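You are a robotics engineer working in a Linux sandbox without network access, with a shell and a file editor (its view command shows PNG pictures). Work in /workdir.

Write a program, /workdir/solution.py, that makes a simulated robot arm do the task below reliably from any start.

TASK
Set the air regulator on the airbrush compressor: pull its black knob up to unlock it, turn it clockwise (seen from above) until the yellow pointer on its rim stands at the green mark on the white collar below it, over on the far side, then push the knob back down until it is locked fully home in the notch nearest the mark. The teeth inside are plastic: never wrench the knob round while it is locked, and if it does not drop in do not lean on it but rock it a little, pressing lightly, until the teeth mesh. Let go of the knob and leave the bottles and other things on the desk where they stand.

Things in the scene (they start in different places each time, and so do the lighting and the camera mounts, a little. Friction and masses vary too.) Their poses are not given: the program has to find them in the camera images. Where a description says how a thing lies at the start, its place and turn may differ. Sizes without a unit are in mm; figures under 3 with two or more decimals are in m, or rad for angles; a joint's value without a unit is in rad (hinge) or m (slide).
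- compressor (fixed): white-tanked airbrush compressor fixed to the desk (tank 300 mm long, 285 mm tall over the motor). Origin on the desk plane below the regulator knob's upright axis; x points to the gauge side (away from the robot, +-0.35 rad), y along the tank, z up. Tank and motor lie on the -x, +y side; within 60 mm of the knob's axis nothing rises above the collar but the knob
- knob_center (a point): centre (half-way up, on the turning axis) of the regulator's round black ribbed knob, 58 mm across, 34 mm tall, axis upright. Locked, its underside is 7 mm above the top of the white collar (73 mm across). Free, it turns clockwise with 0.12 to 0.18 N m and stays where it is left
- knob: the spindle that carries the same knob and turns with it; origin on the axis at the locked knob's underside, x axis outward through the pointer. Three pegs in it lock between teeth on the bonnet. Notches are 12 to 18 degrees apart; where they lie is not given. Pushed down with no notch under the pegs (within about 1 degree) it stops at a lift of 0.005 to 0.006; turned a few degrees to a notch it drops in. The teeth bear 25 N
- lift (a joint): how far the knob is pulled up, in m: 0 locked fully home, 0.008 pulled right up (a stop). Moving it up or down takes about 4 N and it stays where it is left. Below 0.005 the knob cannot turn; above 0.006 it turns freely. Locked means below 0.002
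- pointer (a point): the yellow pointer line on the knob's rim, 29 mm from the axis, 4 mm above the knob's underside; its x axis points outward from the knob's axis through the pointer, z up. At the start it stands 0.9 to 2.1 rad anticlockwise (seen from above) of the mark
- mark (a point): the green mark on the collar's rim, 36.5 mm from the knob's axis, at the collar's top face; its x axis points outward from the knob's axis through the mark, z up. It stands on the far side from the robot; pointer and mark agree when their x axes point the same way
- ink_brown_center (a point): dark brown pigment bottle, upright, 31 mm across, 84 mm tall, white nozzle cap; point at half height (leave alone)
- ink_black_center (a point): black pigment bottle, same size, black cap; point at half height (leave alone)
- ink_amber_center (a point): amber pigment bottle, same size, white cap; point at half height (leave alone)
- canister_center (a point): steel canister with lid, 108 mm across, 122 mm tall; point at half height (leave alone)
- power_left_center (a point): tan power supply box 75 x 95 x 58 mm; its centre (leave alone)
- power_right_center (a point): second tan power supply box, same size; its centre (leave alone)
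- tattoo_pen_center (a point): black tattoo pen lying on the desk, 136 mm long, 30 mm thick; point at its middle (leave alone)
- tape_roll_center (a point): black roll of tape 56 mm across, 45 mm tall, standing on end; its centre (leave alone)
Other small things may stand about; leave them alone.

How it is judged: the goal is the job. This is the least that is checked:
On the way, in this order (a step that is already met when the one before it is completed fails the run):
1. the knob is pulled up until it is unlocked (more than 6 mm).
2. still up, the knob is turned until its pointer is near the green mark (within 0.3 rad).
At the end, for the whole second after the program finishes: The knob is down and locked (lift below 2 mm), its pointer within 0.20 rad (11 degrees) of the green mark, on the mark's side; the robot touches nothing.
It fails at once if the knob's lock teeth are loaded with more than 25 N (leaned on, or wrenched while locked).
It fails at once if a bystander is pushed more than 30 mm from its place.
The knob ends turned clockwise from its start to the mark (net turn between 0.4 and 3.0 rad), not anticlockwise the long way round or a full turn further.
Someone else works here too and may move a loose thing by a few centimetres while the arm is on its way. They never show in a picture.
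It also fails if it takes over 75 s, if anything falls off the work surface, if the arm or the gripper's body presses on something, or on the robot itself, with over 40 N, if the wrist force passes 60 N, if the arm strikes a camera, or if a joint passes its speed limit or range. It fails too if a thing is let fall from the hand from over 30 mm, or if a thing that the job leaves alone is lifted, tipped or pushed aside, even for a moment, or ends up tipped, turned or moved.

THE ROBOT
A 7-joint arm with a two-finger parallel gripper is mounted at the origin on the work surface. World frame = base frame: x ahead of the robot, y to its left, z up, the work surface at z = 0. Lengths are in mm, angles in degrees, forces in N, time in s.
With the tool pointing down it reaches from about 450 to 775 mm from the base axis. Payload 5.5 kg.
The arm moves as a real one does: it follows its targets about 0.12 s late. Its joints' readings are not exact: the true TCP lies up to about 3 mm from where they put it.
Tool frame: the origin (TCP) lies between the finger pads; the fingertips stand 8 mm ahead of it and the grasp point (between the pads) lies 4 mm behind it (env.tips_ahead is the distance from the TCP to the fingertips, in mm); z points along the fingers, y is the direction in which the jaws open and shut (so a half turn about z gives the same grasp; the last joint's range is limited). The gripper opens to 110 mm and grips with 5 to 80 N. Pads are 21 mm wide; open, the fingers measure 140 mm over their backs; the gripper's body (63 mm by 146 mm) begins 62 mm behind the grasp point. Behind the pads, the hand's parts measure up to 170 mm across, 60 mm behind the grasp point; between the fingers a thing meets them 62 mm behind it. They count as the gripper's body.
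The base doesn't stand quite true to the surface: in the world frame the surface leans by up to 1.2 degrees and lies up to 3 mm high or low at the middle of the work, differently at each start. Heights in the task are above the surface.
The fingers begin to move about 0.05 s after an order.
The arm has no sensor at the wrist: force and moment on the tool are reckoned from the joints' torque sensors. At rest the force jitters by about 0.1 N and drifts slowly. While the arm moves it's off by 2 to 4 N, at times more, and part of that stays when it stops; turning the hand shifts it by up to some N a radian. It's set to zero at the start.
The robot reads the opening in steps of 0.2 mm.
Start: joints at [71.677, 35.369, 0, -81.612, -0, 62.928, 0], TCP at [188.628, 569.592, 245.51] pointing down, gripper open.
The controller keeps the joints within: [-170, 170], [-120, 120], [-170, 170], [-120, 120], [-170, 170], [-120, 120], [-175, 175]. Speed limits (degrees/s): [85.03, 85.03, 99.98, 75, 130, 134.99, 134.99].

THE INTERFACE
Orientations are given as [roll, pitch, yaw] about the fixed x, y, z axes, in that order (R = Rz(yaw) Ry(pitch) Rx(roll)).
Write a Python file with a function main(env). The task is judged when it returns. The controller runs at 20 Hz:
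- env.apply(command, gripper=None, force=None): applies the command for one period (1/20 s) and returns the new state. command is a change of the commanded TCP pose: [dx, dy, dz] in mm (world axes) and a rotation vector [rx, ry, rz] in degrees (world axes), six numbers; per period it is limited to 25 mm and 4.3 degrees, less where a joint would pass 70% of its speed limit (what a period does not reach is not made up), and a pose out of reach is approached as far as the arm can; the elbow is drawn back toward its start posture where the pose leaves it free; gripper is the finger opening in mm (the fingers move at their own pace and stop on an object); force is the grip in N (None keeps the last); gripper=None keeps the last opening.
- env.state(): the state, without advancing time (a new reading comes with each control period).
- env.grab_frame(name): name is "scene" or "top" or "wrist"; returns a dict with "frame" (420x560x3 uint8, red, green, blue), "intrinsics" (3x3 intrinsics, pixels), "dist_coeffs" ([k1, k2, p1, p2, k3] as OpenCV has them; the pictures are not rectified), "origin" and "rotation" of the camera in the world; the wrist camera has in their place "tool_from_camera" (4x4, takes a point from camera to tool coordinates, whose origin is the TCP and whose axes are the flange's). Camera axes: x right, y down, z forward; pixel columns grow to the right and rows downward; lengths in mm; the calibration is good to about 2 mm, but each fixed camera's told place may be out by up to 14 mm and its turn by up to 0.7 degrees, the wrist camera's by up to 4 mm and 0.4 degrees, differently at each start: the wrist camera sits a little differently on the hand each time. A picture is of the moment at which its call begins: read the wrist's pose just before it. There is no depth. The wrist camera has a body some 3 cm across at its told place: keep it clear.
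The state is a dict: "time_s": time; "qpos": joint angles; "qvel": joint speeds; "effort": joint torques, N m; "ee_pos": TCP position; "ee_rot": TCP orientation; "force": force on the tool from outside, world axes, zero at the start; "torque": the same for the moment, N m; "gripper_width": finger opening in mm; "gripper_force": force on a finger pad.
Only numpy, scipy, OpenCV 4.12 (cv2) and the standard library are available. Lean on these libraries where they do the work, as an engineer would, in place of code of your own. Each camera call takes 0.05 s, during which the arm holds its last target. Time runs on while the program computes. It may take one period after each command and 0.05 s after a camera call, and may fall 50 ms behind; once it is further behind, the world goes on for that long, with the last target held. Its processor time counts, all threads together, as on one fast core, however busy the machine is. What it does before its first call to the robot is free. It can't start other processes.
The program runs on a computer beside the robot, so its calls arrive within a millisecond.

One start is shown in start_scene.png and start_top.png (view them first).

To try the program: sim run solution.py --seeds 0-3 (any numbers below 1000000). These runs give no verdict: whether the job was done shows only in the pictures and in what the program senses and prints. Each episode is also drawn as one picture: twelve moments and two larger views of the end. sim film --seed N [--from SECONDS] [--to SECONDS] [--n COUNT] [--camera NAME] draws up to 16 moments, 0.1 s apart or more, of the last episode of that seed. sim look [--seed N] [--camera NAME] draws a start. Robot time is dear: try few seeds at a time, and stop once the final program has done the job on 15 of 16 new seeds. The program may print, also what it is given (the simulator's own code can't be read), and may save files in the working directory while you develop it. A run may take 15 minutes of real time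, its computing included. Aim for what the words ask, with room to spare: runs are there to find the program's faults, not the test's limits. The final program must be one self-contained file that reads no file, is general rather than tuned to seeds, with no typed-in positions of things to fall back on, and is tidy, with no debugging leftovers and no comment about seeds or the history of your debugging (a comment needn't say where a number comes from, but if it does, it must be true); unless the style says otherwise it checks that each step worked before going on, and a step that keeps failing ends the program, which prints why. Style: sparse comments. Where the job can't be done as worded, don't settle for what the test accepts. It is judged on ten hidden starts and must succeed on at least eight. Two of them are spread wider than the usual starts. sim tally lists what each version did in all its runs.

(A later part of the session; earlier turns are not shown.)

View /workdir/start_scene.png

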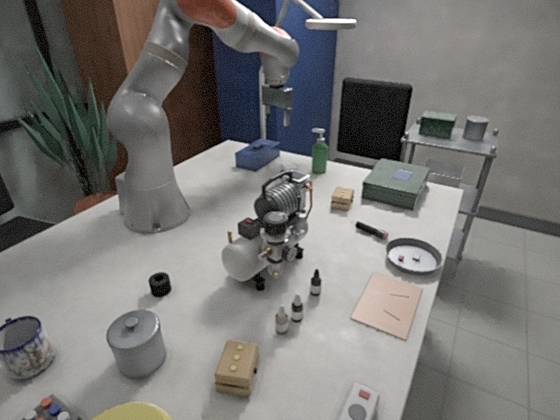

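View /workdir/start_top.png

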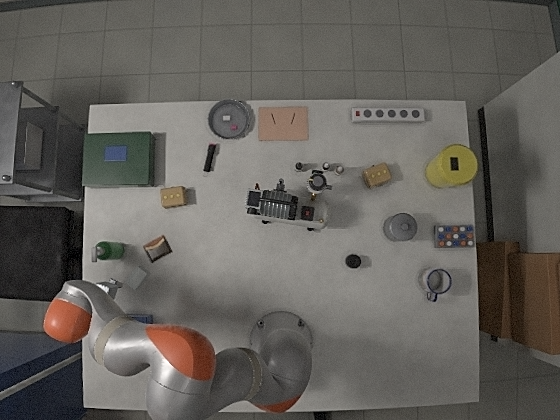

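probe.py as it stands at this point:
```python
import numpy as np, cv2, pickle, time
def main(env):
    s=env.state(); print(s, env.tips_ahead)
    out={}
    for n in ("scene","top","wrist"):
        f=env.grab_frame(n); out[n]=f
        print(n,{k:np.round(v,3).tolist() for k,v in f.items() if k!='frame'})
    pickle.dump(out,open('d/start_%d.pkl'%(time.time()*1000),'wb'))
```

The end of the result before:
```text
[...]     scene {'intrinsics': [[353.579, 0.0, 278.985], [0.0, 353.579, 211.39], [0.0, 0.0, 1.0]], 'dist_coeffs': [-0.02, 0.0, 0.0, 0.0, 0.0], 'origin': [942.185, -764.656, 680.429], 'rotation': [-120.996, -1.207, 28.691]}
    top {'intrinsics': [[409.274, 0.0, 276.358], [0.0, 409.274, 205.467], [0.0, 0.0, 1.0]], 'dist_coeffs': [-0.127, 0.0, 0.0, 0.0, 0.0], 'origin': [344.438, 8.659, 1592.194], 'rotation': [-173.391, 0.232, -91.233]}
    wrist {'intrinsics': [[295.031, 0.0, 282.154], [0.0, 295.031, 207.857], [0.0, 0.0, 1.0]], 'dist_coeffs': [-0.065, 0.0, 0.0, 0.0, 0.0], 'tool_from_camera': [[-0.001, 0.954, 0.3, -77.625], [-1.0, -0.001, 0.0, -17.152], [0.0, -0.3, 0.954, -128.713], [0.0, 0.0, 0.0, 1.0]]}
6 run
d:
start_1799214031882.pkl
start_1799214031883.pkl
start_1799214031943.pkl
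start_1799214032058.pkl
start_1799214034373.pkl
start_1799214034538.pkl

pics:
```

```bash
cd /workdir; cat > v.py <<'E'
import pickle,glob,cv2,numpy as np
fs=sorted(glob.glob('d/start_*.pkl'))
rows=[]
for f in fs:
    d=pickle.load(open(f,'rb'))
    a=cv2.resize(d['top']['frame'][130:260,220:390],None,fx=3,fy=3,interpolation=cv2.INTER_CUBIC)
    b=cv2.resize(d['scene']['frame'][160:330,190:360],(390,390),interpolation=cv2.INTER_CUBIC)
    rows.append(np.hstack([a,b]))
    print(d['top']['origin'])
im=np.vstack([np.hstack(rows[i:i+2]) for i in range(0,6,2)])
cv2.imwrite('d/v.png',im[...,::-1])
E
python3 v.py
```

View /workdir/d/v.png

```text
[ 342.49829088   17.49306441 1616.21453411]
[ 328.24693261   14.33616126 1610.73823754]
[ 356.32358095   28.55781739 1605.80298905]
[ 357.69593852   -4.50377359 1590.89663344]
[ 344.43820921    8.65910944 1592.19369686]
[ 351.30544169   18.19888858 1608.01690332]
```

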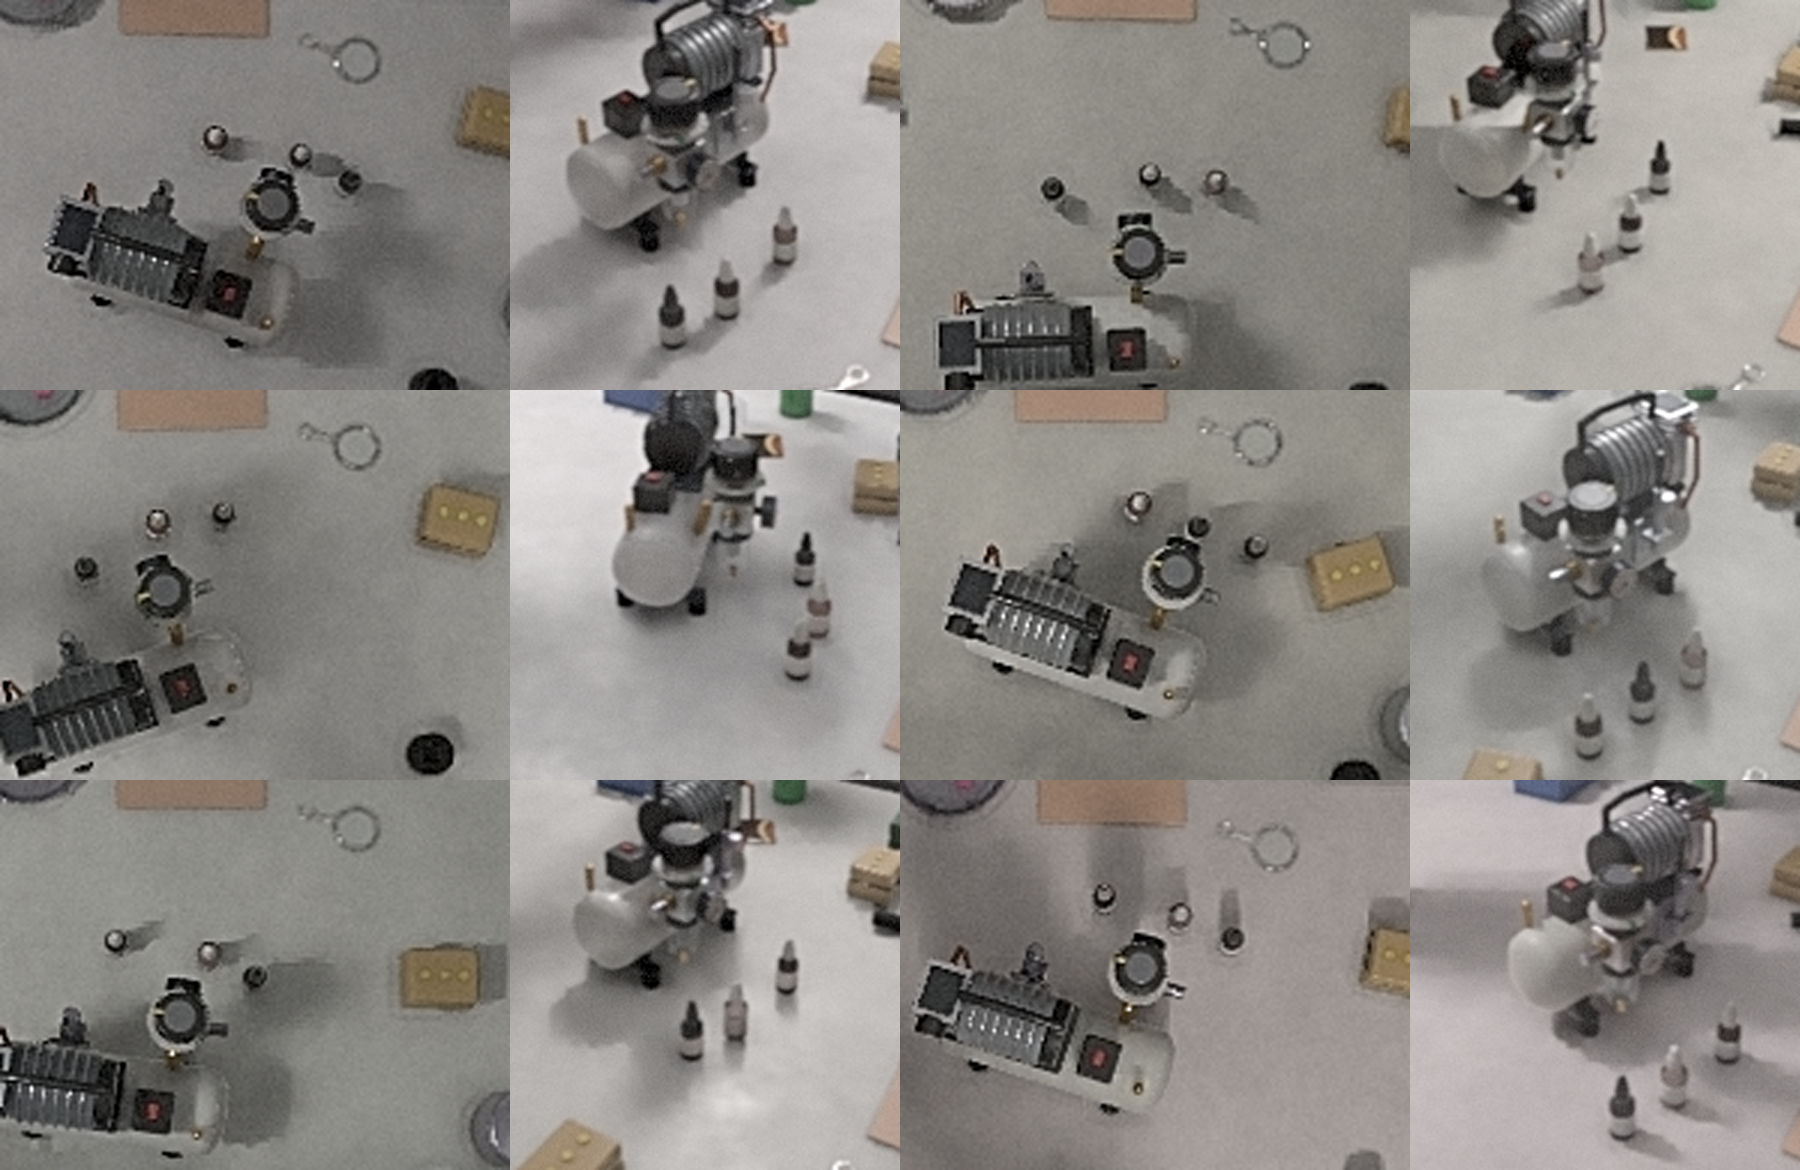

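```bash
cd /workdir; cat > t.py <<'E'
import pickle,glob,cv2,numpy as np
from scipy.spatial.transform import Rotation as R
fs=sorted(glob.glob('d/start_*.pkl'))
def ray(c,uv):
    p=cv2.undistortPoints(np.array([[uv]],float),np.array(c['intrinsics']),np.array(c['dist_coeffs']))[0,0]
    d=R.from_euler('xyz',c['rotation'],degrees=True).apply([*p,1]);return np.array(c['origin']),d/np.linalg.norm(d)
pts=[((272,205),(675,88)),((1139,253),(1553,52)),((164,592),(735,447)),((1174,573),(1592,494)),((181,1016),(683,836)),((1140,968),(1620,876))]
for i,(f,(a,b)) in enumerate(zip(fs,pts)):
    d=pickle.load(open(f,'rb'))
    ox,oy=900*(i%2),390*(i//2)
    ua=((a[0]-ox+.5)/3-.5+220,(a[1]-oy+.5)/3-.5+130); ub=((b[0]-ox-510+.5)*170/390-.5+190,(b[1]-oy+.5)*170/390-.5+160)
    A=0;B=0
    for o,v in (ray(d['top'],ua),ray(d['scene'],ub)):
        M=np.eye(3)-np.outer(v,v);A=A+M;B=B+M@o
    print(np.linalg.solve(A,B))
E
python3 t.py
```

```text
[ 543.96062929 -104.48349039  250.34406685]
[465.13890268 -50.80188755 236.09935679]
[537.25259829  43.40200722 224.56575371]
[ 558.91614177 -108.95752009  259.76476677]
[491.40515629  -1.36193122 236.36005252]
[554.16737461 -46.06464547 251.51652107]
```

```bash
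cd /workdir; cat > probe.py <<'E'
import numpy as np, cv2, pickle, time
from scipy.spatial.transform import Rotation as R
P={932:(544,-104),949:(537,43),946:(544,-104),936:(465,-51),955:(554,-46),942:(491,-1)}
P[932]=(559,-109)
def main(env):
    s=env.state()
    sc=env.grab_frame('scene'); key=int(sc['origin'][0]); c=np.array(P[key],float)
    cur=[s['ee_pos'].copy(),R.from_euler('xyz',s['ee_rot'],degrees=True)]
    def go(p,yaw,v=15):
        r=R.from_euler('xyz',[180,0,yaw],degrees=True)
        dp=np.array(p)-cur[0]; dr=(r*cur[1].inv()).as_rotvec(degrees=True)
        n=int(max(np.linalg.norm(dp)/v,np.linalg.norm(dr)/2.5))+4
        u=np.linspace(0,1,n+1);u=np.diff(u*u*(3-2*u))
        for k in u: env.apply(np.r_[dp*k,dr*k])
        cur[:]=[np.array(p,float),r]
        for _ in range(8): s=env.apply(np.zeros(6))
        print(np.round(s['ee_pos']-p,2),np.round(s['ee_rot'],2),np.round(s['qpos']),s['force'].round(2),s['torque'].round(3),s['time_s'])
    out=[]
    def snap():
        s=env.state(); out.append((s,env.grab_frame('wrist')))
    go([200,560,400],-115)
    go([480,300,400],-150,12)
    go([*c,400],180,12);snap()
    go([*c,340],180);snap()
    go([c[0]+40,c[1],340],180);snap()
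    go([*c,340],225);snap()
    go([*c,340],270);snap()
    go([*c,340],180)
    go([*c,340],135);snap()
    pickle.dump(out,open('d/w_%d.pkl'%key,'wb'))
E
sim run probe.py --seeds 0-1
cat > v.py <<'E'
import pickle,glob,cv2,numpy as np,sys
for k in sys.argv[1:]:
    o=pickle.load(open(f'd/w_{k}.pkl','rb'))
    ims=[f['frame'] for s,f in o]
    cv2.imwrite(f'd/v{k}.png',np.vstack([np.hstack(ims[:3]),np.hstack(ims[3:6])])[...,::-1])
E
python3 v.py 932 949
```

View /workdir/d/v932.png

View /workdir/d/v949.png

```text
seed 0: ran (15.55 s)
  peaks (forces smoothed over 0.04 s; joint_speed as a share of its limit): {'wrist_N': 3.06, 'joint_speed': 0.48}
  printed:
    [ 0.   -0.   -0.02] [-180.    0. -115.] [ 71.  28.  -1. -70.   1.  82.   5.] [ 1.31 -0.   -0.89] [ 0.023 -0.18   0.039] 1.15
    [ 0.   -0.01 -0.  ] [-180.   -0. -150.] [ 39.  24. -10. -76.   4.  80.  -1.] [ 4.96 -1.5  -1.25] [-0.192 -0.817  0.22 ] 3.3
    [-0.   -0.   -0.01] [ 180.   -0. -180.] [ -1.  25. -15. -75.   6.  81. -15.] [ 5.07 -5.4  -0.98] [-0.847 -0.898  0.318] 5.6
    [-0.01 -0.01  0.  ] [-180.   -0. -180.] [ -4.  27. -11. -81.   5.  73. -15.] [ 6.   -5.7  -0.53] [-0.954 -1.046  0.356] 6.45
    [-0.01 -0.01 -0.01] [-180.   -0. -180.] [ -5.  32.  -8. -73.   4.  75. -13.] [ 4.03 -5.09 -0.52] [-0.863 -0.698  0.26 ] 7.2
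    [ 0.   -0.01 -0.  ] [-180.   -0. -135.] [-12.  27.   2. -81.  -1.  73. -55.] [ 2.85 -1.05 -0.45] [-0.175 -0.497  0.102] 8.75
    [-0.   -0.01 -0.01] [180.  -0. -90.] [-16.  27.   7. -81.  -3.  73. -99.] [-2.65 -0.36  0.6 ] [-0.065  0.425 -0.044] 10.3
    [-0.   -0.01 -0.01] [-180.   -0. -180.] [ -6.  27.  -8. -81.   4.  73. -14.] [ 5.34 -4.7  -0.22] [-0.811 -0.919  0.311] 12.7
    [ 0.   -0.01 -0.  ] [180.  -0. 135.] [ -4.  27. -11. -81.   5.  73.  30.] [ 3.55 -9.97 -0.05] [-1.714 -0.587  0.509] 14.2
seed 1: ran (14.9 s)
  peaks (forces smoothed over 0.04 s; joint_speed as a share of its limit): {'wrist_N': 3.08, 'joint_speed': 0.48}
  printed:
    [ 0.    0.01 -0.01] [ 180.    0. -115.] [ 71.  28.  -1. -70.   1.  82.   5.] [-0.53  1.55  0.09] [ 0.038  0.018 -0.116] 1.15
    [0. 0. 0.] [-180.    0. -150.] [ 39.  24. -10. -76.   4.  80.  -1.] [-3.86  0.32  0.47] [ 0.01   0.117 -0.12 ] 3.3
    [ 0.  0. -0.] [-180.    0. -180.] [ 15.  21. -14. -81.   5.  79.   1.] [-5.59  1.36  0.6 ] [0.041 0.188 0.032] 4.95
    [-0.    0.    0.02] [180.  -0. 180.] [ 12.  23. -11. -87.   4.  71.   1.] [-5.88  0.64  0.8 ] [0.022 0.199 0.094] 5.8
    [-0.01 -0.   -0.02] [-180.   -0.  180.] [ 10.  28.  -8. -79.   4.  73.   1.] [-6.91  1.28 -0.38] [0.011 0.142 0.054] 6.55
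    [0. 0. 0.] [-180.    0. -135.] [  3.  23.   2. -87.  -1.  71. -40.] [-0.05 -0.68  1.08] [-0.057  0.062  0.032] 8.1
    [-0.    0.   -0.01] [180.   0. -90.] [ -0.  23.   7. -87.  -3.  71. -83.] [1.9  2.54 0.12] [ 0.05  -0.045  0.1  ] 9.65
    [0. 0. 0.] [-180.    0. -180.] [ 10.  23.  -7. -87.   3.  71.   2.] [-4.86 -0.35 -1.04] [-0.043  0.026  0.126] 12.05
    [0.   0.01 0.  ] [180.   0. 135.] [ 12.  23. -10. -87.   4.  71.  46.] [-6.53  4.03  0.69] [0.155 0.199 0.318] 13.55
seed 0 drawn, picture: /workdir/pics/film_8_0.png
seed 1 drawn, picture: /workdir/pics/film_8_1.png
2 run
```

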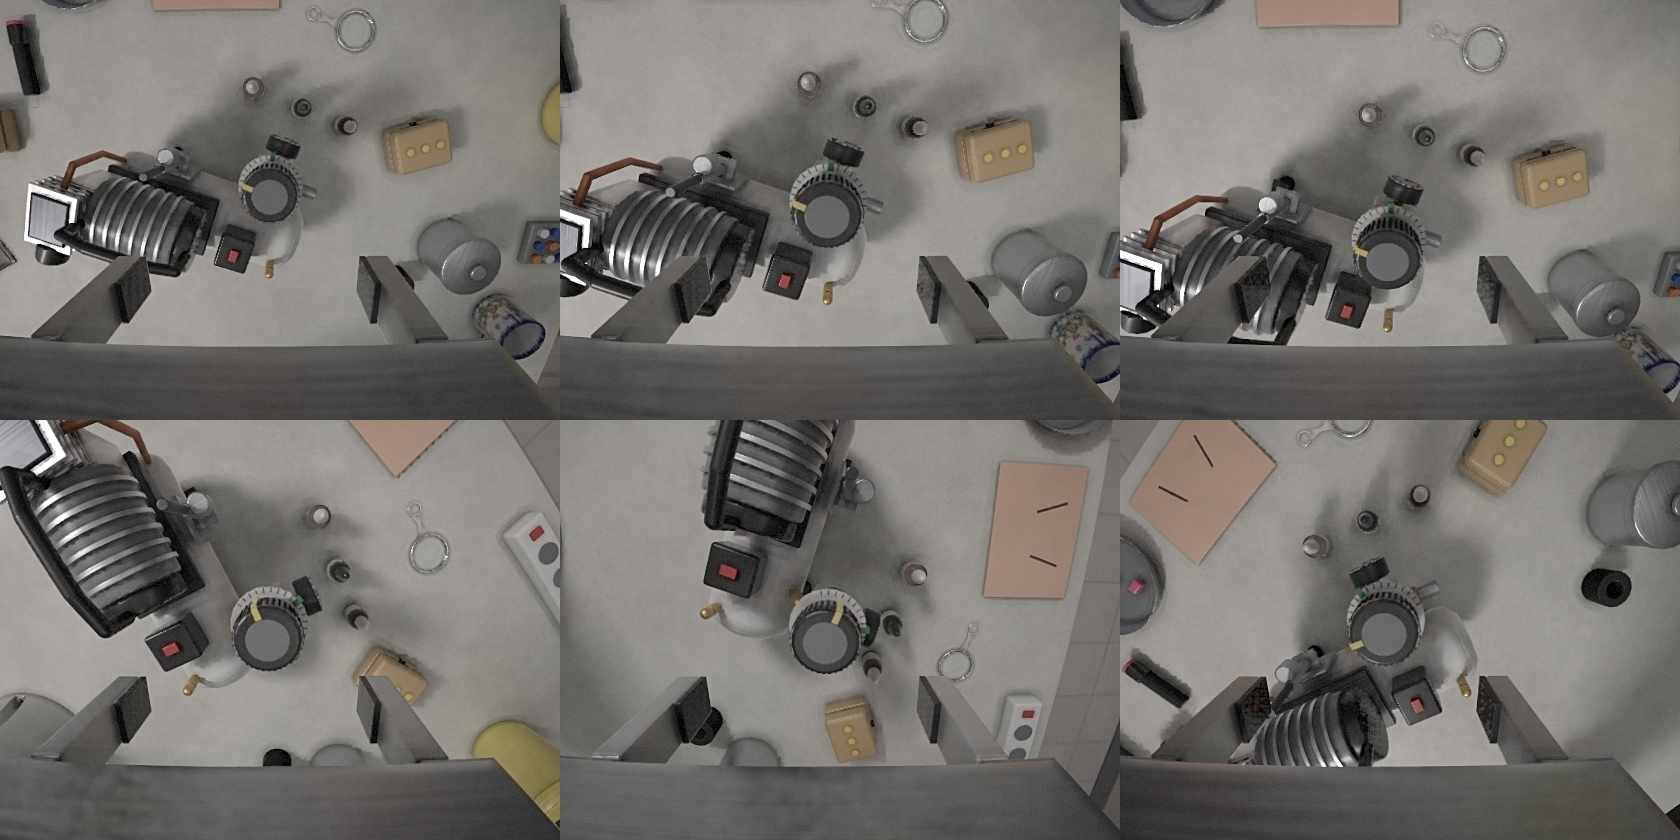

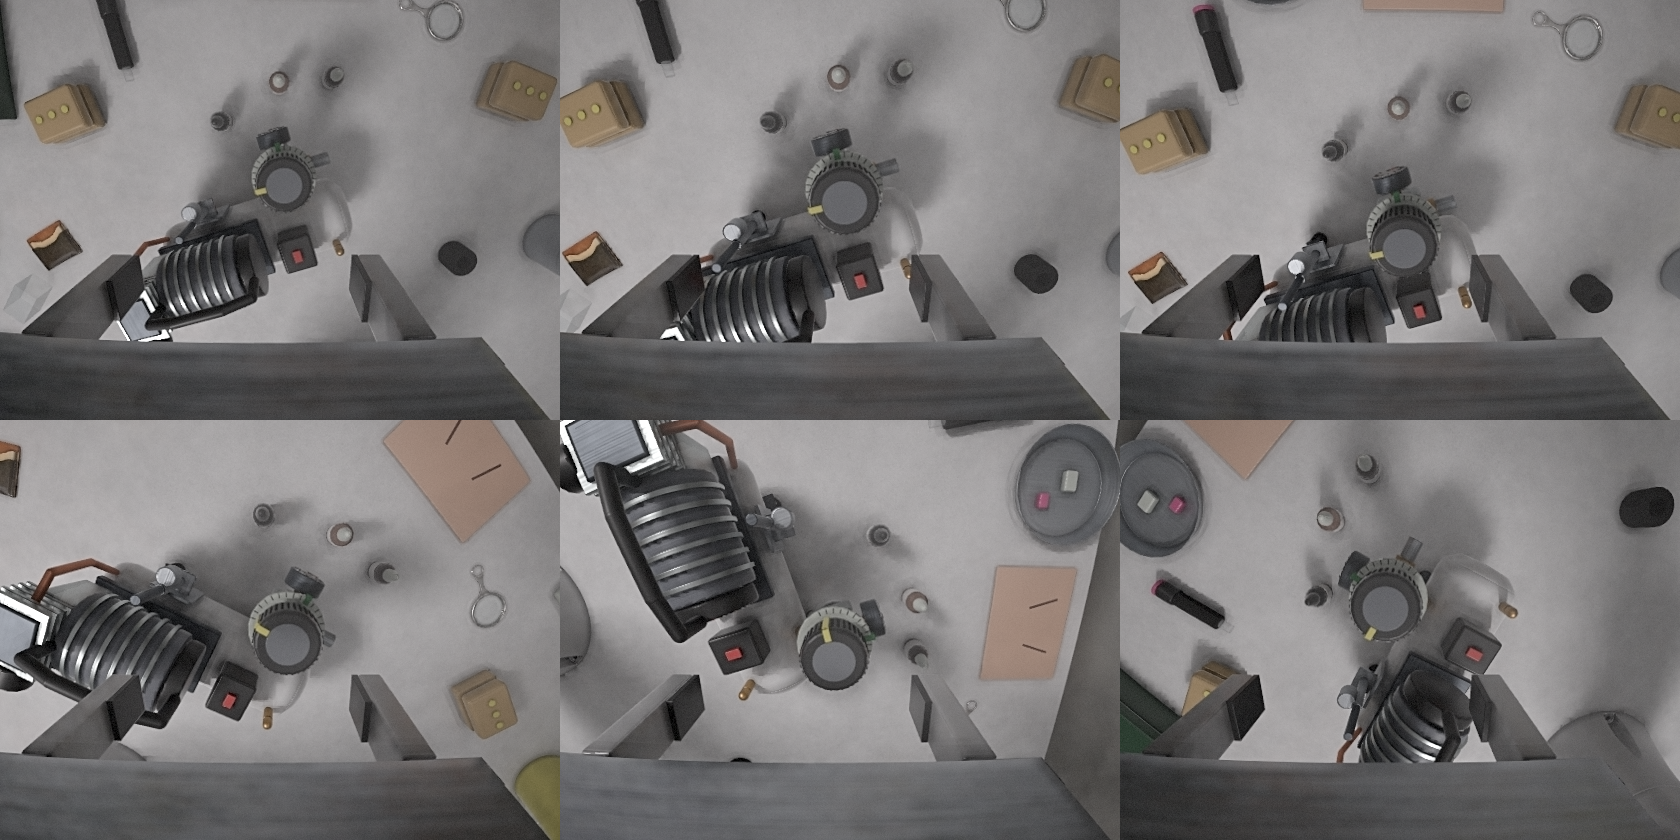

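```bash
cd /workdir; cat > v.py <<'E'
import pickle,glob,cv2,numpy as np,sys
rows=[]
for k in sys.argv[1:]:
    o=pickle.load(open(f'd/w_{k}.pkl','rb'))
    rows.append(np.hstack([cv2.resize(o[i][1]['frame'][y:y+130,210:340],None,fx=4,fy=4,interpolation=cv2.INTER_CUBIC) for i,y in ((1,135),(2,170),(4,150))]))
cv2.imwrite(f'd/v.png',np.vstack(rows)[...,::-1])
E
python3 v.py 932 949
```

View /workdir/d/v.png

View /workdir/pics/film_8_0.png

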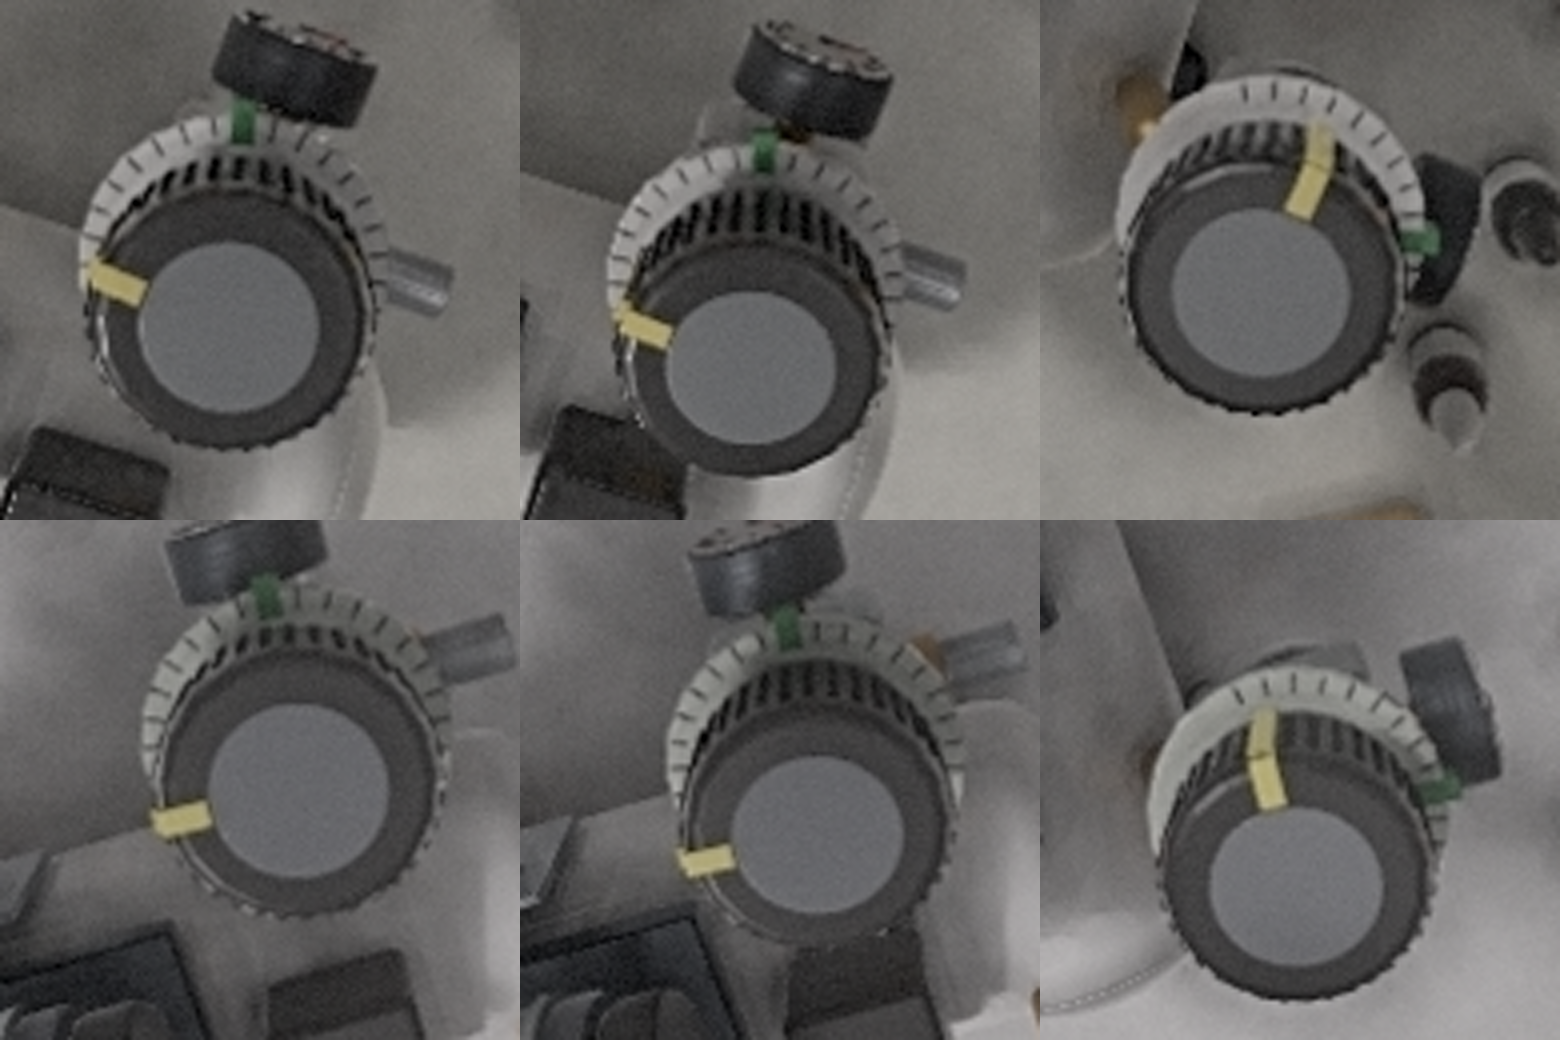

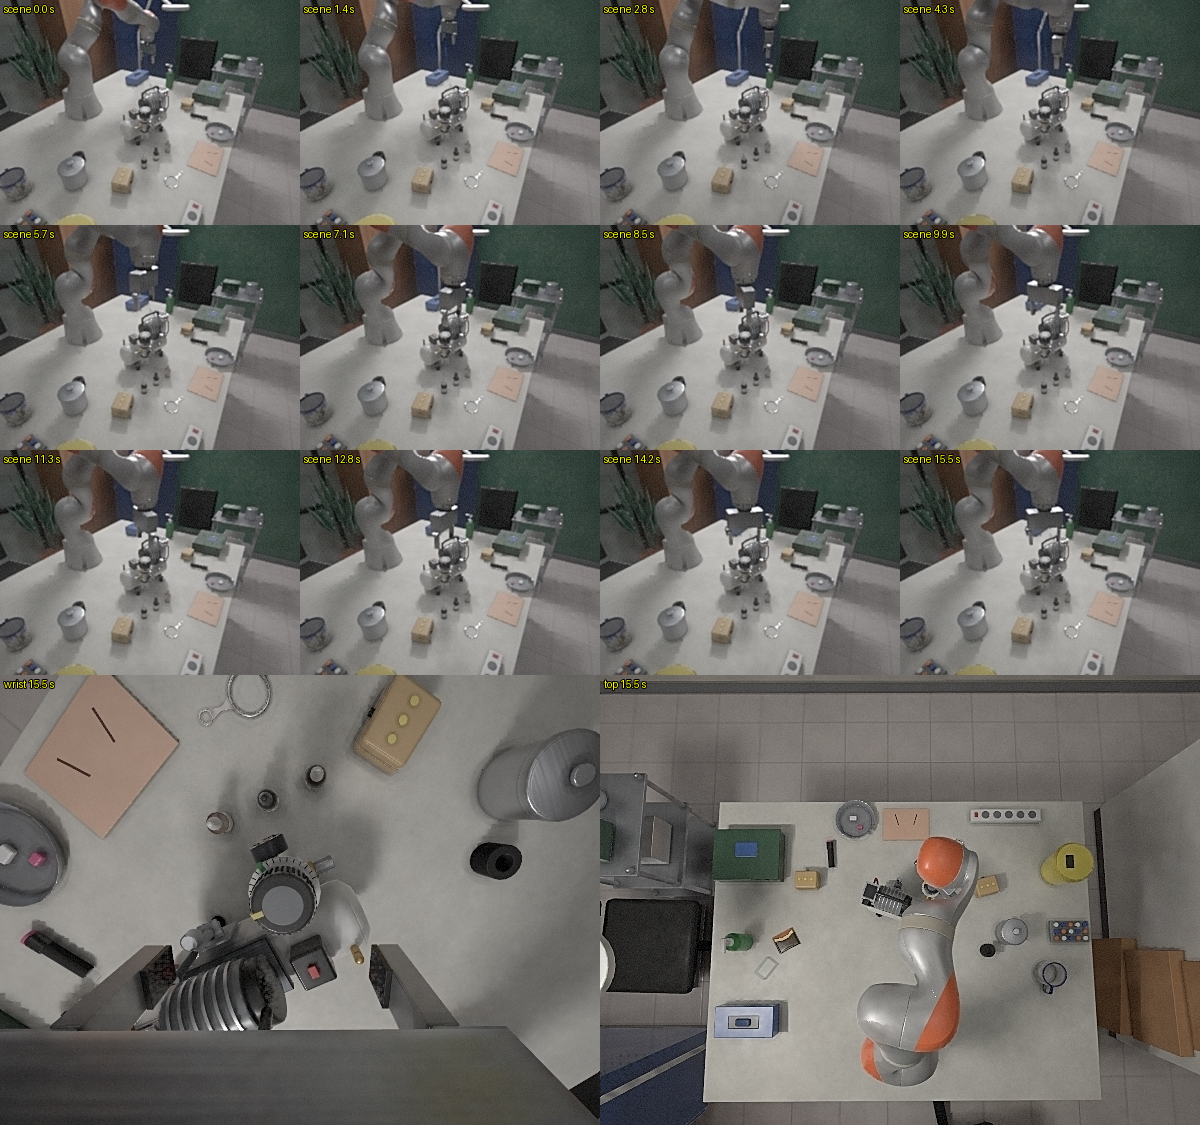

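```bash
cd /workdir; cat > vis.py <<'E'
import cv2
import numpy as np
from scipy.ndimage import gaussian_filter1d
from scipy.optimize import least_squares
from scipy.spatial.transform import Rotation

# Sizes in mm, angles in degrees.
MOTOR_TOP = 285.0
KNOB_R = 29.0
CAP_R = 18.0            # grey disc on the knob's top face
COLLAR_R = 36.5
COLLAR_DEPTH = 41.0     # from the locked knob's top down to the collar


class Failure(Exception):
    pass


def wrap(angle):
    return (angle + 180.0) % 360.0 - 180.0


def azimuth(v):
    return float(np.degrees(np.arctan2(v[1], v[0])))


def rings(centre, radii, angles):
    """Points on level circles, shaped (angles, radii, 3)."""
    a = np.radians(angles)
    out = np.stack([np.cos(a), np.sin(a), np.zeros_like(a)], axis=-1)
    return centre + out[:, None, :] * np.asarray(radii)[None, :, None]


class View:
    """A picture and the pose of its camera."""

    def __init__(self, shot, state=None):
        self.image = shot["frame"].astype(np.float32)
        self.K = np.asarray(shot["intrinsics"], float)
        self.dist = np.asarray(shot["dist_coeffs"], float)
        if state is None:
            self.R = Rotation.from_euler("xyz", shot["rotation"], degrees=True).as_matrix()
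            self.origin = np.asarray(shot["origin"], float)
        else:
            tool = Rotation.from_euler("xyz", state["ee_rot"], degrees=True).as_matrix()
            mount = np.asarray(shot["tool_from_camera"], float)
            self.R = tool @ mount[:3, :3]
            self.origin = state["ee_pos"] + tool @ mount[:3, 3]

    def sample(self, points):
        p = (points - self.origin) @ self.R
        xy = p[..., :2] / p[..., 2:]
        r2 = np.minimum((xy ** 2).sum(axis=-1, keepdims=True), 2.0)
        uv = xy * (1 + self.dist[0] * r2 + self.dist[1] * r2 ** 2) * np.diag(self.K)[:2] + self.K[:2, 2]
        return cv2.remap(self.image, uv.astype(np.float32), None, cv2.INTER_LINEAR,
                         borderMode=cv2.BORDER_REPLICATE)

    def slide(self, points, z):
        """Move points along their lines of sight to height z."""
        d = points - self.origin
        return self.origin + d * (z - self.origin[2]) / d[..., 2:]


def yellowness(rgb):
    r, g, b = np.moveaxis(rgb, -1, 0)
    return np.maximum(np.minimum(r, g) - b - np.abs(r - g), 0) / (g + 40)


def greenness(rgb):
    r, g, b = np.moveaxis(rgb, -1, 0)
    return np.maximum(g - np.maximum(r, b), 0) / (g + 20)


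def knob_candidates(view, centre, half, z, step, count):
    """Best places at height z for a grey disc in a dark ring that bears some yellow."""
    axis = np.arange(-half, half + step / 2, step)
    grid = np.stack(np.broadcast_arrays(centre[0] + axis[:, None], centre[1] + axis, z), axis=-1)
    rgb = view.sample(grid)
    n = int((KNOB_R - 2) / step)
    r = step * np.hypot(*np.mgrid[-n:n + 1, -n:n + 1])
    cap, ring = r < CAP_R - 1, (r > CAP_R + 1) & (r < KNOB_R - 2)
    yellow = yellowness(rgb)
    grey = np.log(rgb[..., 2] + 10)

    def mean(image, mask):
        return cv2.filter2D(image, -1, (mask / mask.sum()).astype(np.float32))

    inner, outer = mean(grey, cap), mean(grey, ring)
    spread = mean(grey ** 2, cap) - inner ** 2 + mean(grey ** 2, ring) - outer ** 2
    score = (inner - outer) / np.sqrt(np.maximum(spread, 0) + 0.01)
    score *= np.clip((mean(yellow, ring) - mean(yellow, cap)) / 0.006, 0.2, 1)
    found = []
    for _ in range(count):
        i, j = np.unravel_index(score.argmax(), score.shape)
        found.append((float(score[i, j]), grid[i, j]))
        score[max(i - 2 * n, 0):i + 2 * n, max(j - 2 * n, 0):j + 2 * n] = -np.inf
    return found


def cap_circle(view, centre, radius=CAP_R):
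    """Centre and radius of the cap's edge as it appears at the height of `centre`."""
    angles = np.arange(0, 360, 4.0)
    for reach in (5.0, 2.5):
        radii = radius + np.arange(-reach, reach + 0.01, 0.125)
        rgb = view.sample(rings(centre, radii, angles))
        slope = -gaussian_filter1d(rgb.mean(axis=-1), 4, axis=1, order=1, mode="nearest")
        weight = np.maximum(slope - 0.6 * slope.max(axis=1, keepdims=True), 0)
        good = (weight.sum(axis=1) > 0) & (yellowness(rgb).max(axis=1) < 0.12)
        if good.sum() < 45:
            raise Failure("the knob's cap does not show")
        edge_r = weight[good] @ radii / weight[good].sum(axis=1)
        edge = rings(np.zeros(3), [1.0], angles[good])[:, 0, :2] * edge_r[:, None]
        fit = least_squares(lambda p: np.linalg.norm(edge - p[:2], axis=1) - p[2],
                            [0, 0, np.median(edge_r)], loss="cauchy", f_scale=0.3)
        centre, radius = centre + [*fit.x[:2], 0], fit.x[2]
    if np.median(np.abs(fit.fun)) > 0.4:
        raise Failure("the knob's cap does not look round")
    return centre, radius


def stripe_angle(view, centre, radii, colour, floor, name):
    angles = np.arange(0, 360, 0.5)
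    profile = colour(view.sample(rings(centre, radii, angles))).mean(axis=1)
    profile = gaussian_filter1d(profile - np.median(profile), 3, mode="wrap")
    peak = profile.argmax()
    if profile[peak] < floor:
        raise Failure(f"the {name} does not show")
    offset = wrap(angles - angles[peak])
    weight = np.maximum(profile - 0.4 * profile[peak], 0) * (np.abs(offset) < 15)
    print('   ',name,round(profile[peak],2),end='')
    return wrap(angles[peak] + weight @ offset / weight.sum())


def pointer_angle(view, top):
    return stripe_angle(view, top, np.arange(20, 25.1, 0.5), yellowness, 0.08, "yellow pointer")


def mark_angle(view, collar):
    return stripe_angle(view, collar, np.arange(32, 36.1, 0.5), greenness, 0.06, "green mark")
E
cat > t.py <<'E'
import pickle,glob,time
from vis import *
np.set_printoptions(precision=2,suppress=True)
for f in sorted(glob.glob('d/start_*.pkl')):
    v=View(pickle.load(open(f,'rb'))['top']);t=time.time()
    print([(round(s,2),p[:2]) for s,p in knob_candidates(v,(550,0),400,250.,2.5,4)],time.time()-t)
for k in (932,949):
    o=pickle.load(open(f'd/w_{k}.pkl','rb'))
    vs=[View(f,s) for s,f in o]
    t=time.time()
    cs=[c for z in np.arange(180,290,15.) for c in knob_candidates(vs[0],o[0][0]['ee_pos'],100,z,1.5,2)]
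    print(time.time()-t,[(round(s,2),p) for s,p in cs])
    c=max(cs,key=lambda c:c[0])[1]
    cc=[]
    for v in vs:
        c1=knob_candidates(v,c,40,c[2],1.,1)[0][1]
        cc.append(cap_circle(v,c1)); print(cc[-1])
    def res(p):
        out=[]
        for v,(s,f),(c1,r) in zip(vs,o,cc):
            T=Rotation.from_euler('xyz',s['ee_rot'],degrees=True)
            q=v.slide(c1,p[2]); sc=(p[2]-v.origin[2])/(c1[2]-v.origin[2])
            out+=[*(q+T.apply([p[3],p[4],0])-p[:3])[:2],(r*sc-p[5])*2]
        return out
    r=least_squares(res,[*c,0,0,18]);print(r.x,r.fun)
    for v,(c1,_) in zip(vs,cc):
        q=v.slide(c1,r.x[2]); print(' ',pointer_angle(v,q),mark_angle(v,q-[0,0,41]))
E
python3 t.py
```

```text
[(2.08, array([ 550. , -102.5])), (0.89, array([877.5,  90. ])), (0.81, array([877.5, -10. ])), (0.68, array([875. , -82.5]))] 0.03514814376831055
[(2.54, array([462.5, -52.5])), (1.02, array([367.5, -90. ])), (0.93, array([385.,  40.])), (0.68, array([655. , 377.5]))] 0.03271961212158203
[(2.18, array([535. ,  42.5])), (1.47, array([ 695. , -177.5])), (0.65, array([617.5, 400. ])), (0.64, array([400.,  95.]))] 0.03255581855773926
[(2.09, array([ 565., -110.])), (1.04, array([ 455. , -112.5])), (0.92, array([507.5, -50. ])), (0.77, array([ 385. , -367.5]))] 0.0337977409362793
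[(2.33, array([490.,   0.])), (1.36, array([ 697.5, -202.5])), (0.87, array([387.5, -22.5])), (0.72, array([645. , 377.5]))] 0.03334975242614746
[(2.03, array([555. , -47.5])), (0.95, array([ 600., -400.])), (0.92, array([847.5,  97.5])), (0.87, array([850., 250.]))] 0.03383898735046387
0.055914878845214844 [(1.22, array([ 538.5, -110. ,  180. ])), (0.45, array([549., -56., 180.])), (1.54, array([ 543. , -111.5,  195. ])), (0.68, array([ 481.5, -120.5,  195. ])), (2.04, array([ 549. , -111.5,  210. ])), (0.65, array([ 489., -119.,  210.])), (2.67, array([ 553.5, -113. ,  225. ])), (0.71, array([ 459. , -132.5,  225. ])), (2.62, array([ 558., -113.,  240.])), (0.59, array([459. , -93.5, 240. ])), (2.13, array([ 562.5, -113. ,  255. ])), (0.41, array([ 507., -116.,  255.])), (1.43, array([ 567. , -114.5,  270. ])), (0.34, array([ 486. , -135.5,  270. ])), (0.81, array([ 571.5, -116. ,  285. ])), (0.29, array([ 493.5, -135.5,  285. ]))]
(array([ 553.3 , -112.34,  225.  ]), np.float64(19.339855103518243))
(array([ 551.69, -112.48,  225.  ]), np.float64(19.678140619515588))
(array([ 547.7, -112.3,  225. ]), np.float64(19.663006281564574))
(array([ 554.1 , -119.16,  225.  ]), np.float64(19.62572442946206))
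(array([ 560.72, -122.26,  225.  ]), np.float64(19.565512697528067))
(array([ 554.79, -105.99,  225.  ]), np.float64(19.634983075417868))
[ 560.92 -112.48  246.89   -1.6     1.11   17.88] [-0.01  0.25  0.13 -0.   -0.12  0.06 -0.04  0.04  0.03 -0.01 -0.02 -0.04
  0.08 -0.02 -0.15  0.   -0.14 -0.02]
    yellow pointer 0.18    green mark 0.19  66.22280205840673 -3.0370264062864862
    yellow pointer 0.2    green mark 0.22  66.41341056105338 -3.0521666544069603
    yellow pointer 0.19    green mark 0.23  66.67666030493669 -3.0058845110082757
    yellow pointer 0.2    green mark 0.2  66.39702890180374 -3.1897539034514466
    yellow pointer 0.19    green mark 0.18  66.26145523284117 -3.6567713810570694
    yellow pointer 0.18    green mark 0.22  65.92141059551199 -2.92612844197663
0.05525350570678711 [(1.24, array([531.5,  24. , 180. ])), (0.37, array([509.,  78., 180.])), (1.57, array([536.,  24., 195.])), (0.26, array([513.5,  78. , 195. ])), (2.01, array([540.5,  24. , 210. ])), (0.22, array([512. , 142.5, 210. ])), (2.48, array([543.5,  24. , 225. ])), (0.2, array([513.5, 142.5, 225. ])), (2.51, array([548.,  24., 240.])), (0.21, array([525.5, -57. , 240. ])), (2.17, array([551.,  24., 255.])), (0.24, array([527., -57., 255.])), (1.45, array([555.5,  24. , 270. ])), (0.17, array([531.5, -57. , 270. ])), (0.85, array([558.5,  24. , 285. ])), (0.15, array([476., -21., 285.]))]
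(array([547.26,  24.5 , 240.  ]), np.float64(18.208273154734293))
(array([547.01,  24.35, 240.  ]), np.float64(18.28581936502995))
(array([546.2 ,  24.44, 240.  ]), np.float64(18.298343695347008))
(array([545.73,  21.7 , 240.  ]), np.float64(18.338635321372898))
(array([546.78,  18.85, 240.  ]), np.float64(18.287808548423932))
(array([549.86,  25.38, 240.  ]), np.float64(18.283973509439928))
[549.41  21.93 244.53  -1.06  -2.51  17.93] [-0.04  0.08 -0.02 -0.   -0.06 -0.02 -0.01  0.03  0.    0.    0.01  0.08
  0.03 -0.01 -0.02  0.02 -0.05 -0.02]
    yellow pointer 0.18    green mark 0.14  103.11567177705047 11.867199574200583
    yellow pointer 0.2    green mark 0.15  103.23791950473333 11.651481497842923
    yellow pointer 0.18    green mark 0.16  103.14010125029085 11.745173536435004
    yellow pointer 0.21    green mark 0.14  103.31272625581619 11.85529087551754
    yellow pointer 0.2    green mark 0.13  103.45689121958264 12.124742499931756
    yellow pointer 0.2    green mark 0.15  103.13152091963764 11.481929582874471
```

```bash
cd /workdir; sed -i "/print('   ',name/d" vis.py; cat > arm.py <<'E'


class Arm:
    """Keeps the hand pointing down; `heading` is the azimuth of the wrist camera's side."""

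    def __init__(self, env):
        self.env = env
        self.state = env.state()
        self.pos = np.array(self.state["ee_pos"], float)
        self.rot = Rotation.from_euler("xyz", self.state["ee_rot"], degrees=True)
        self.heading = wrap(self.state["ee_rot"][2] + 180)

    def step(self, shift=(0, 0, 0), turn=0.0, **grip):
        self.pos = self.pos + shift
        self.heading += turn
        rot = Rotation.from_euler("xyz", [180, 0, self.heading + 180], degrees=True)
        spin = (rot * self.rot.inv()).as_rotvec(degrees=True)
        self.rot = rot
        self.state = self.env.apply(np.r_[shift, spin], **grip)
        LOG.append((TAG[0],self.pos.copy(),self.heading,self.state))

    def wait(self, periods):
        """Hold still; returns the mean force and moment."""
        readings = []
        for _ in range(periods):
            self.step()
            readings.append(np.r_[self.state["force"], self.state["torque"]])
        return np.mean(readings, axis=0)

    def move(self, pos, heading=None, speed=12.0, settle=6):
        shift = np.asarray(pos, float) - self.pos
        turn = 0.0 if heading is None else heading - self.heading
        n = int(1.5 * max(np.linalg.norm(shift) / speed, abs(turn) / 3.5)) + 4
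        u = np.linspace(0, 1, n + 1)
        for part in np.diff(u * u * (3 - 2 * u)):
            self.step(shift * part, turn * part)
        for _ in range(settle):
            self.step()

    def look(self):
        state = self.env.state()
        f=self.env.grab_frame("wrist"); PICS.append((TAG[0],state,f))
        return View(f, state)


def find_knob(arm):
    top = View(arm.env.grab_frame("top"))
    guesses = knob_candidates(top, (550, 0), 400, MOTOR_TOP - 35, 2.5, 4)
    arm.move(arm.pos + [0, 0, 400 - arm.pos[2]], settle=0)
    for _, guess in guesses:
        a0,a1=azimuth(arm.pos),azimuth(guess)
        mid=np.radians((a0+a1)/2)
        arm.move([*guess[:2], 400], a1, speed=18)
        view = arm.look()
        score, spot = max((knob_candidates(view, guess, 100, z, 1.5, 1)[0]
                           for z in np.arange(195, MOTOR_TOP, 15)), key=lambda c: c[0])
        centre, radius = cap_circle(view, spot)
        return view.slide(centre, view.origin[2] + (centre[2] - view.origin[2]) * CAP_R / radius)


def survey(arm, top):
    base=azimuth(top)
    views=[];caps=[];heads=[]
    for h in (-40,30,100):
        arm.move(top+[0,0,70],base+h)
        v=arm.look(); views.append(v); heads.append(arm.heading)
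        caps.append(cap_circle(v,knob_candidates(v,top,45,top[2],1.,1)[0][1]))
    def res(p):
        out=[]
        for v,h,(c,r) in zip(views,heads,caps):
            off=Rotation.from_euler('z',h,degrees=True).apply([p[3],p[4],0])
            out+=[*(v.slide(c,p[2])+off-p[:3])[:2],(r*(p[2]-v.origin[2])/(c[2]-v.origin[2])-CAP_R)*2]
        return out
    fit=least_squares(res,[*top,0,0]); print(top,fit.x.round(2),fit.fun.round(2))
    tops=[v.slide(c,fit.x[2]) for v,(c,r) in zip(views,caps)]
    p=[pointer_angle(v,t) for v,t in zip(views,tops)]
    m=[mark_angle(v,t-[0,0,COLLAR_DEPTH]) for v,t in zip(views[:2],tops)]
    print(p,m)
    return fit.x[:3],np.median(p),np.mean(m)
E
cat > exp.py <<'E'

import pickle
LOG=[];PICS=[];TAG=['']
def main(env):
    arm=Arm(env)
    try: run(arm)
    finally: pickle.dump((LOG,PICS),open('d/log_%d.pkl'%int(env.grab_frame('scene')['origin'][0]),'wb'))
def run(arm):
    top=find_knob(arm)
    top,p,m=survey(arm,top)
    arm.step(gripper=80,force=15)
    arm.move(top+[0,0,30],p,settle=0)
    arm.move(top+[0,0,-19],speed=4)
    arm.look()
    TAG[0]='grip';arm.wait(6)
    arm.step(gripper=62);arm.wait(8)
    arm.step(gripper=40,force=15);arm.wait(20)
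    arm.look()
    TAG[0]='pull';f0=arm.wait(4)
    for i in range(50):
        arm.step((0,0,.2))
        if arm.state['force'][2]-f0[2]<-11:break
    arm.wait(10);arm.look()
    arm.move(arm.pos-[0,0,.7],speed=.2)
    if i<30: return
    TAG[0]='turn'
    n=int((p-m)/1.5)
    for i in range(n): arm.step(turn=-(p-m)/n)
    arm.wait(10);arm.look()
    TAG[0]='press';f0=arm.wait(4)
    for i in range(80):
        arm.step((0,0,-.1))
        if arm.state['force'][2]-f0[2]>9:break
    arm.wait(10);arm.look()
    TAG[0]='rock';f0=arm.wait(4)
    if i<50:
      for i in range(120):
        arm.step(turn=-.15)
        if abs(arm.state['torque'][2]-f0[5])>.35:break
    arm.wait(10);arm.look()
    TAG[0]='rel'
    arm.step(gripper=80);arm.wait(15);arm.look()
    arm.move(top+[0,0,70],speed=4);arm.look()
E
sed -i 's/CAP_R = 18.0 /CAP_R = 17.9 /' vis.py
cat vis.py arm.py exp.py > probe.py; sim run probe.py --seeds 0-1
cat > pl.py <<'E'
import pickle,sys,numpy as np
L,P=pickle.load(open(sys.argv[1],'rb'))
np.set_printoptions(precision=2,suppress=True,linewidth=200)
ev=int(sys.argv[2]); tags=sys.argv[3:]
for i,(t,p,h,s) in enumerate(L):
    if t and i%ev==0 and (not tags or t in tags): print(t,'%.2f z %.2f dz %.2f h %.1f'%(s['time_s'],p[2],s['ee_pos'][2]-p[2],h),(s['ee_pos']-p)[:2],s['force'],s['torque'],'%.1f %.1f e7 %.3f'%(s['gripper_width'],s['gripper_force'],s['effort'][6]))
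E
python3 -c "import matplotlib"
```

```text
seed 0: ran (34.45 s)
  peaks (forces smoothed over 0.04 s; joint_speed as a share of its limit): {'wrist_N': 16.22, 'joint_speed': 0.44}
  printed:
    [ 559.3672333  -113.07208459  247.45573259] [ 560.86 -112.58  246.33    1.7     1.22] [ 0.   -0.04 -0.04 -0.04  0.05  0.17  0.04 -0.01 -0.13]
    [np.float64(65.82755948898313), np.float64(66.25650098875991), np.float64(66.11598083555248)] [np.float64(-3.0326222358860377), np.float64(-3.0987999127835337)]
seed 1: ran (30.0 s)
  peaks (forces smoothed over 0.04 s; joint_speed as a share of its limit): {'wrist_N': 16.37, 'joint_speed': 0.43}
  printed:
    [548.31014497  24.40406063 245.40257251] [549.42  21.86 244.59   0.94  -2.43] [ 0.02 -0.03 -0.07 -0.05  0.02  0.1   0.03  0.01 -0.03]
    [np.float64(103.19285226252686), np.float64(103.2821929868739), np.float64(103.34215870945667)] [np.float64(11.542340993431594), np.float64(11.568597577438254)]
seed 0 drawn, picture: /workdir/pics/film_10_0.png
seed 1 drawn, picture: /workdir/pics/film_10_1.png
2 run
Traceback (most recent call last):
  File "<string>", line 1, in <module>
    import matplotlib
ModuleNotFoundError: No module named 'matplotlib'
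```

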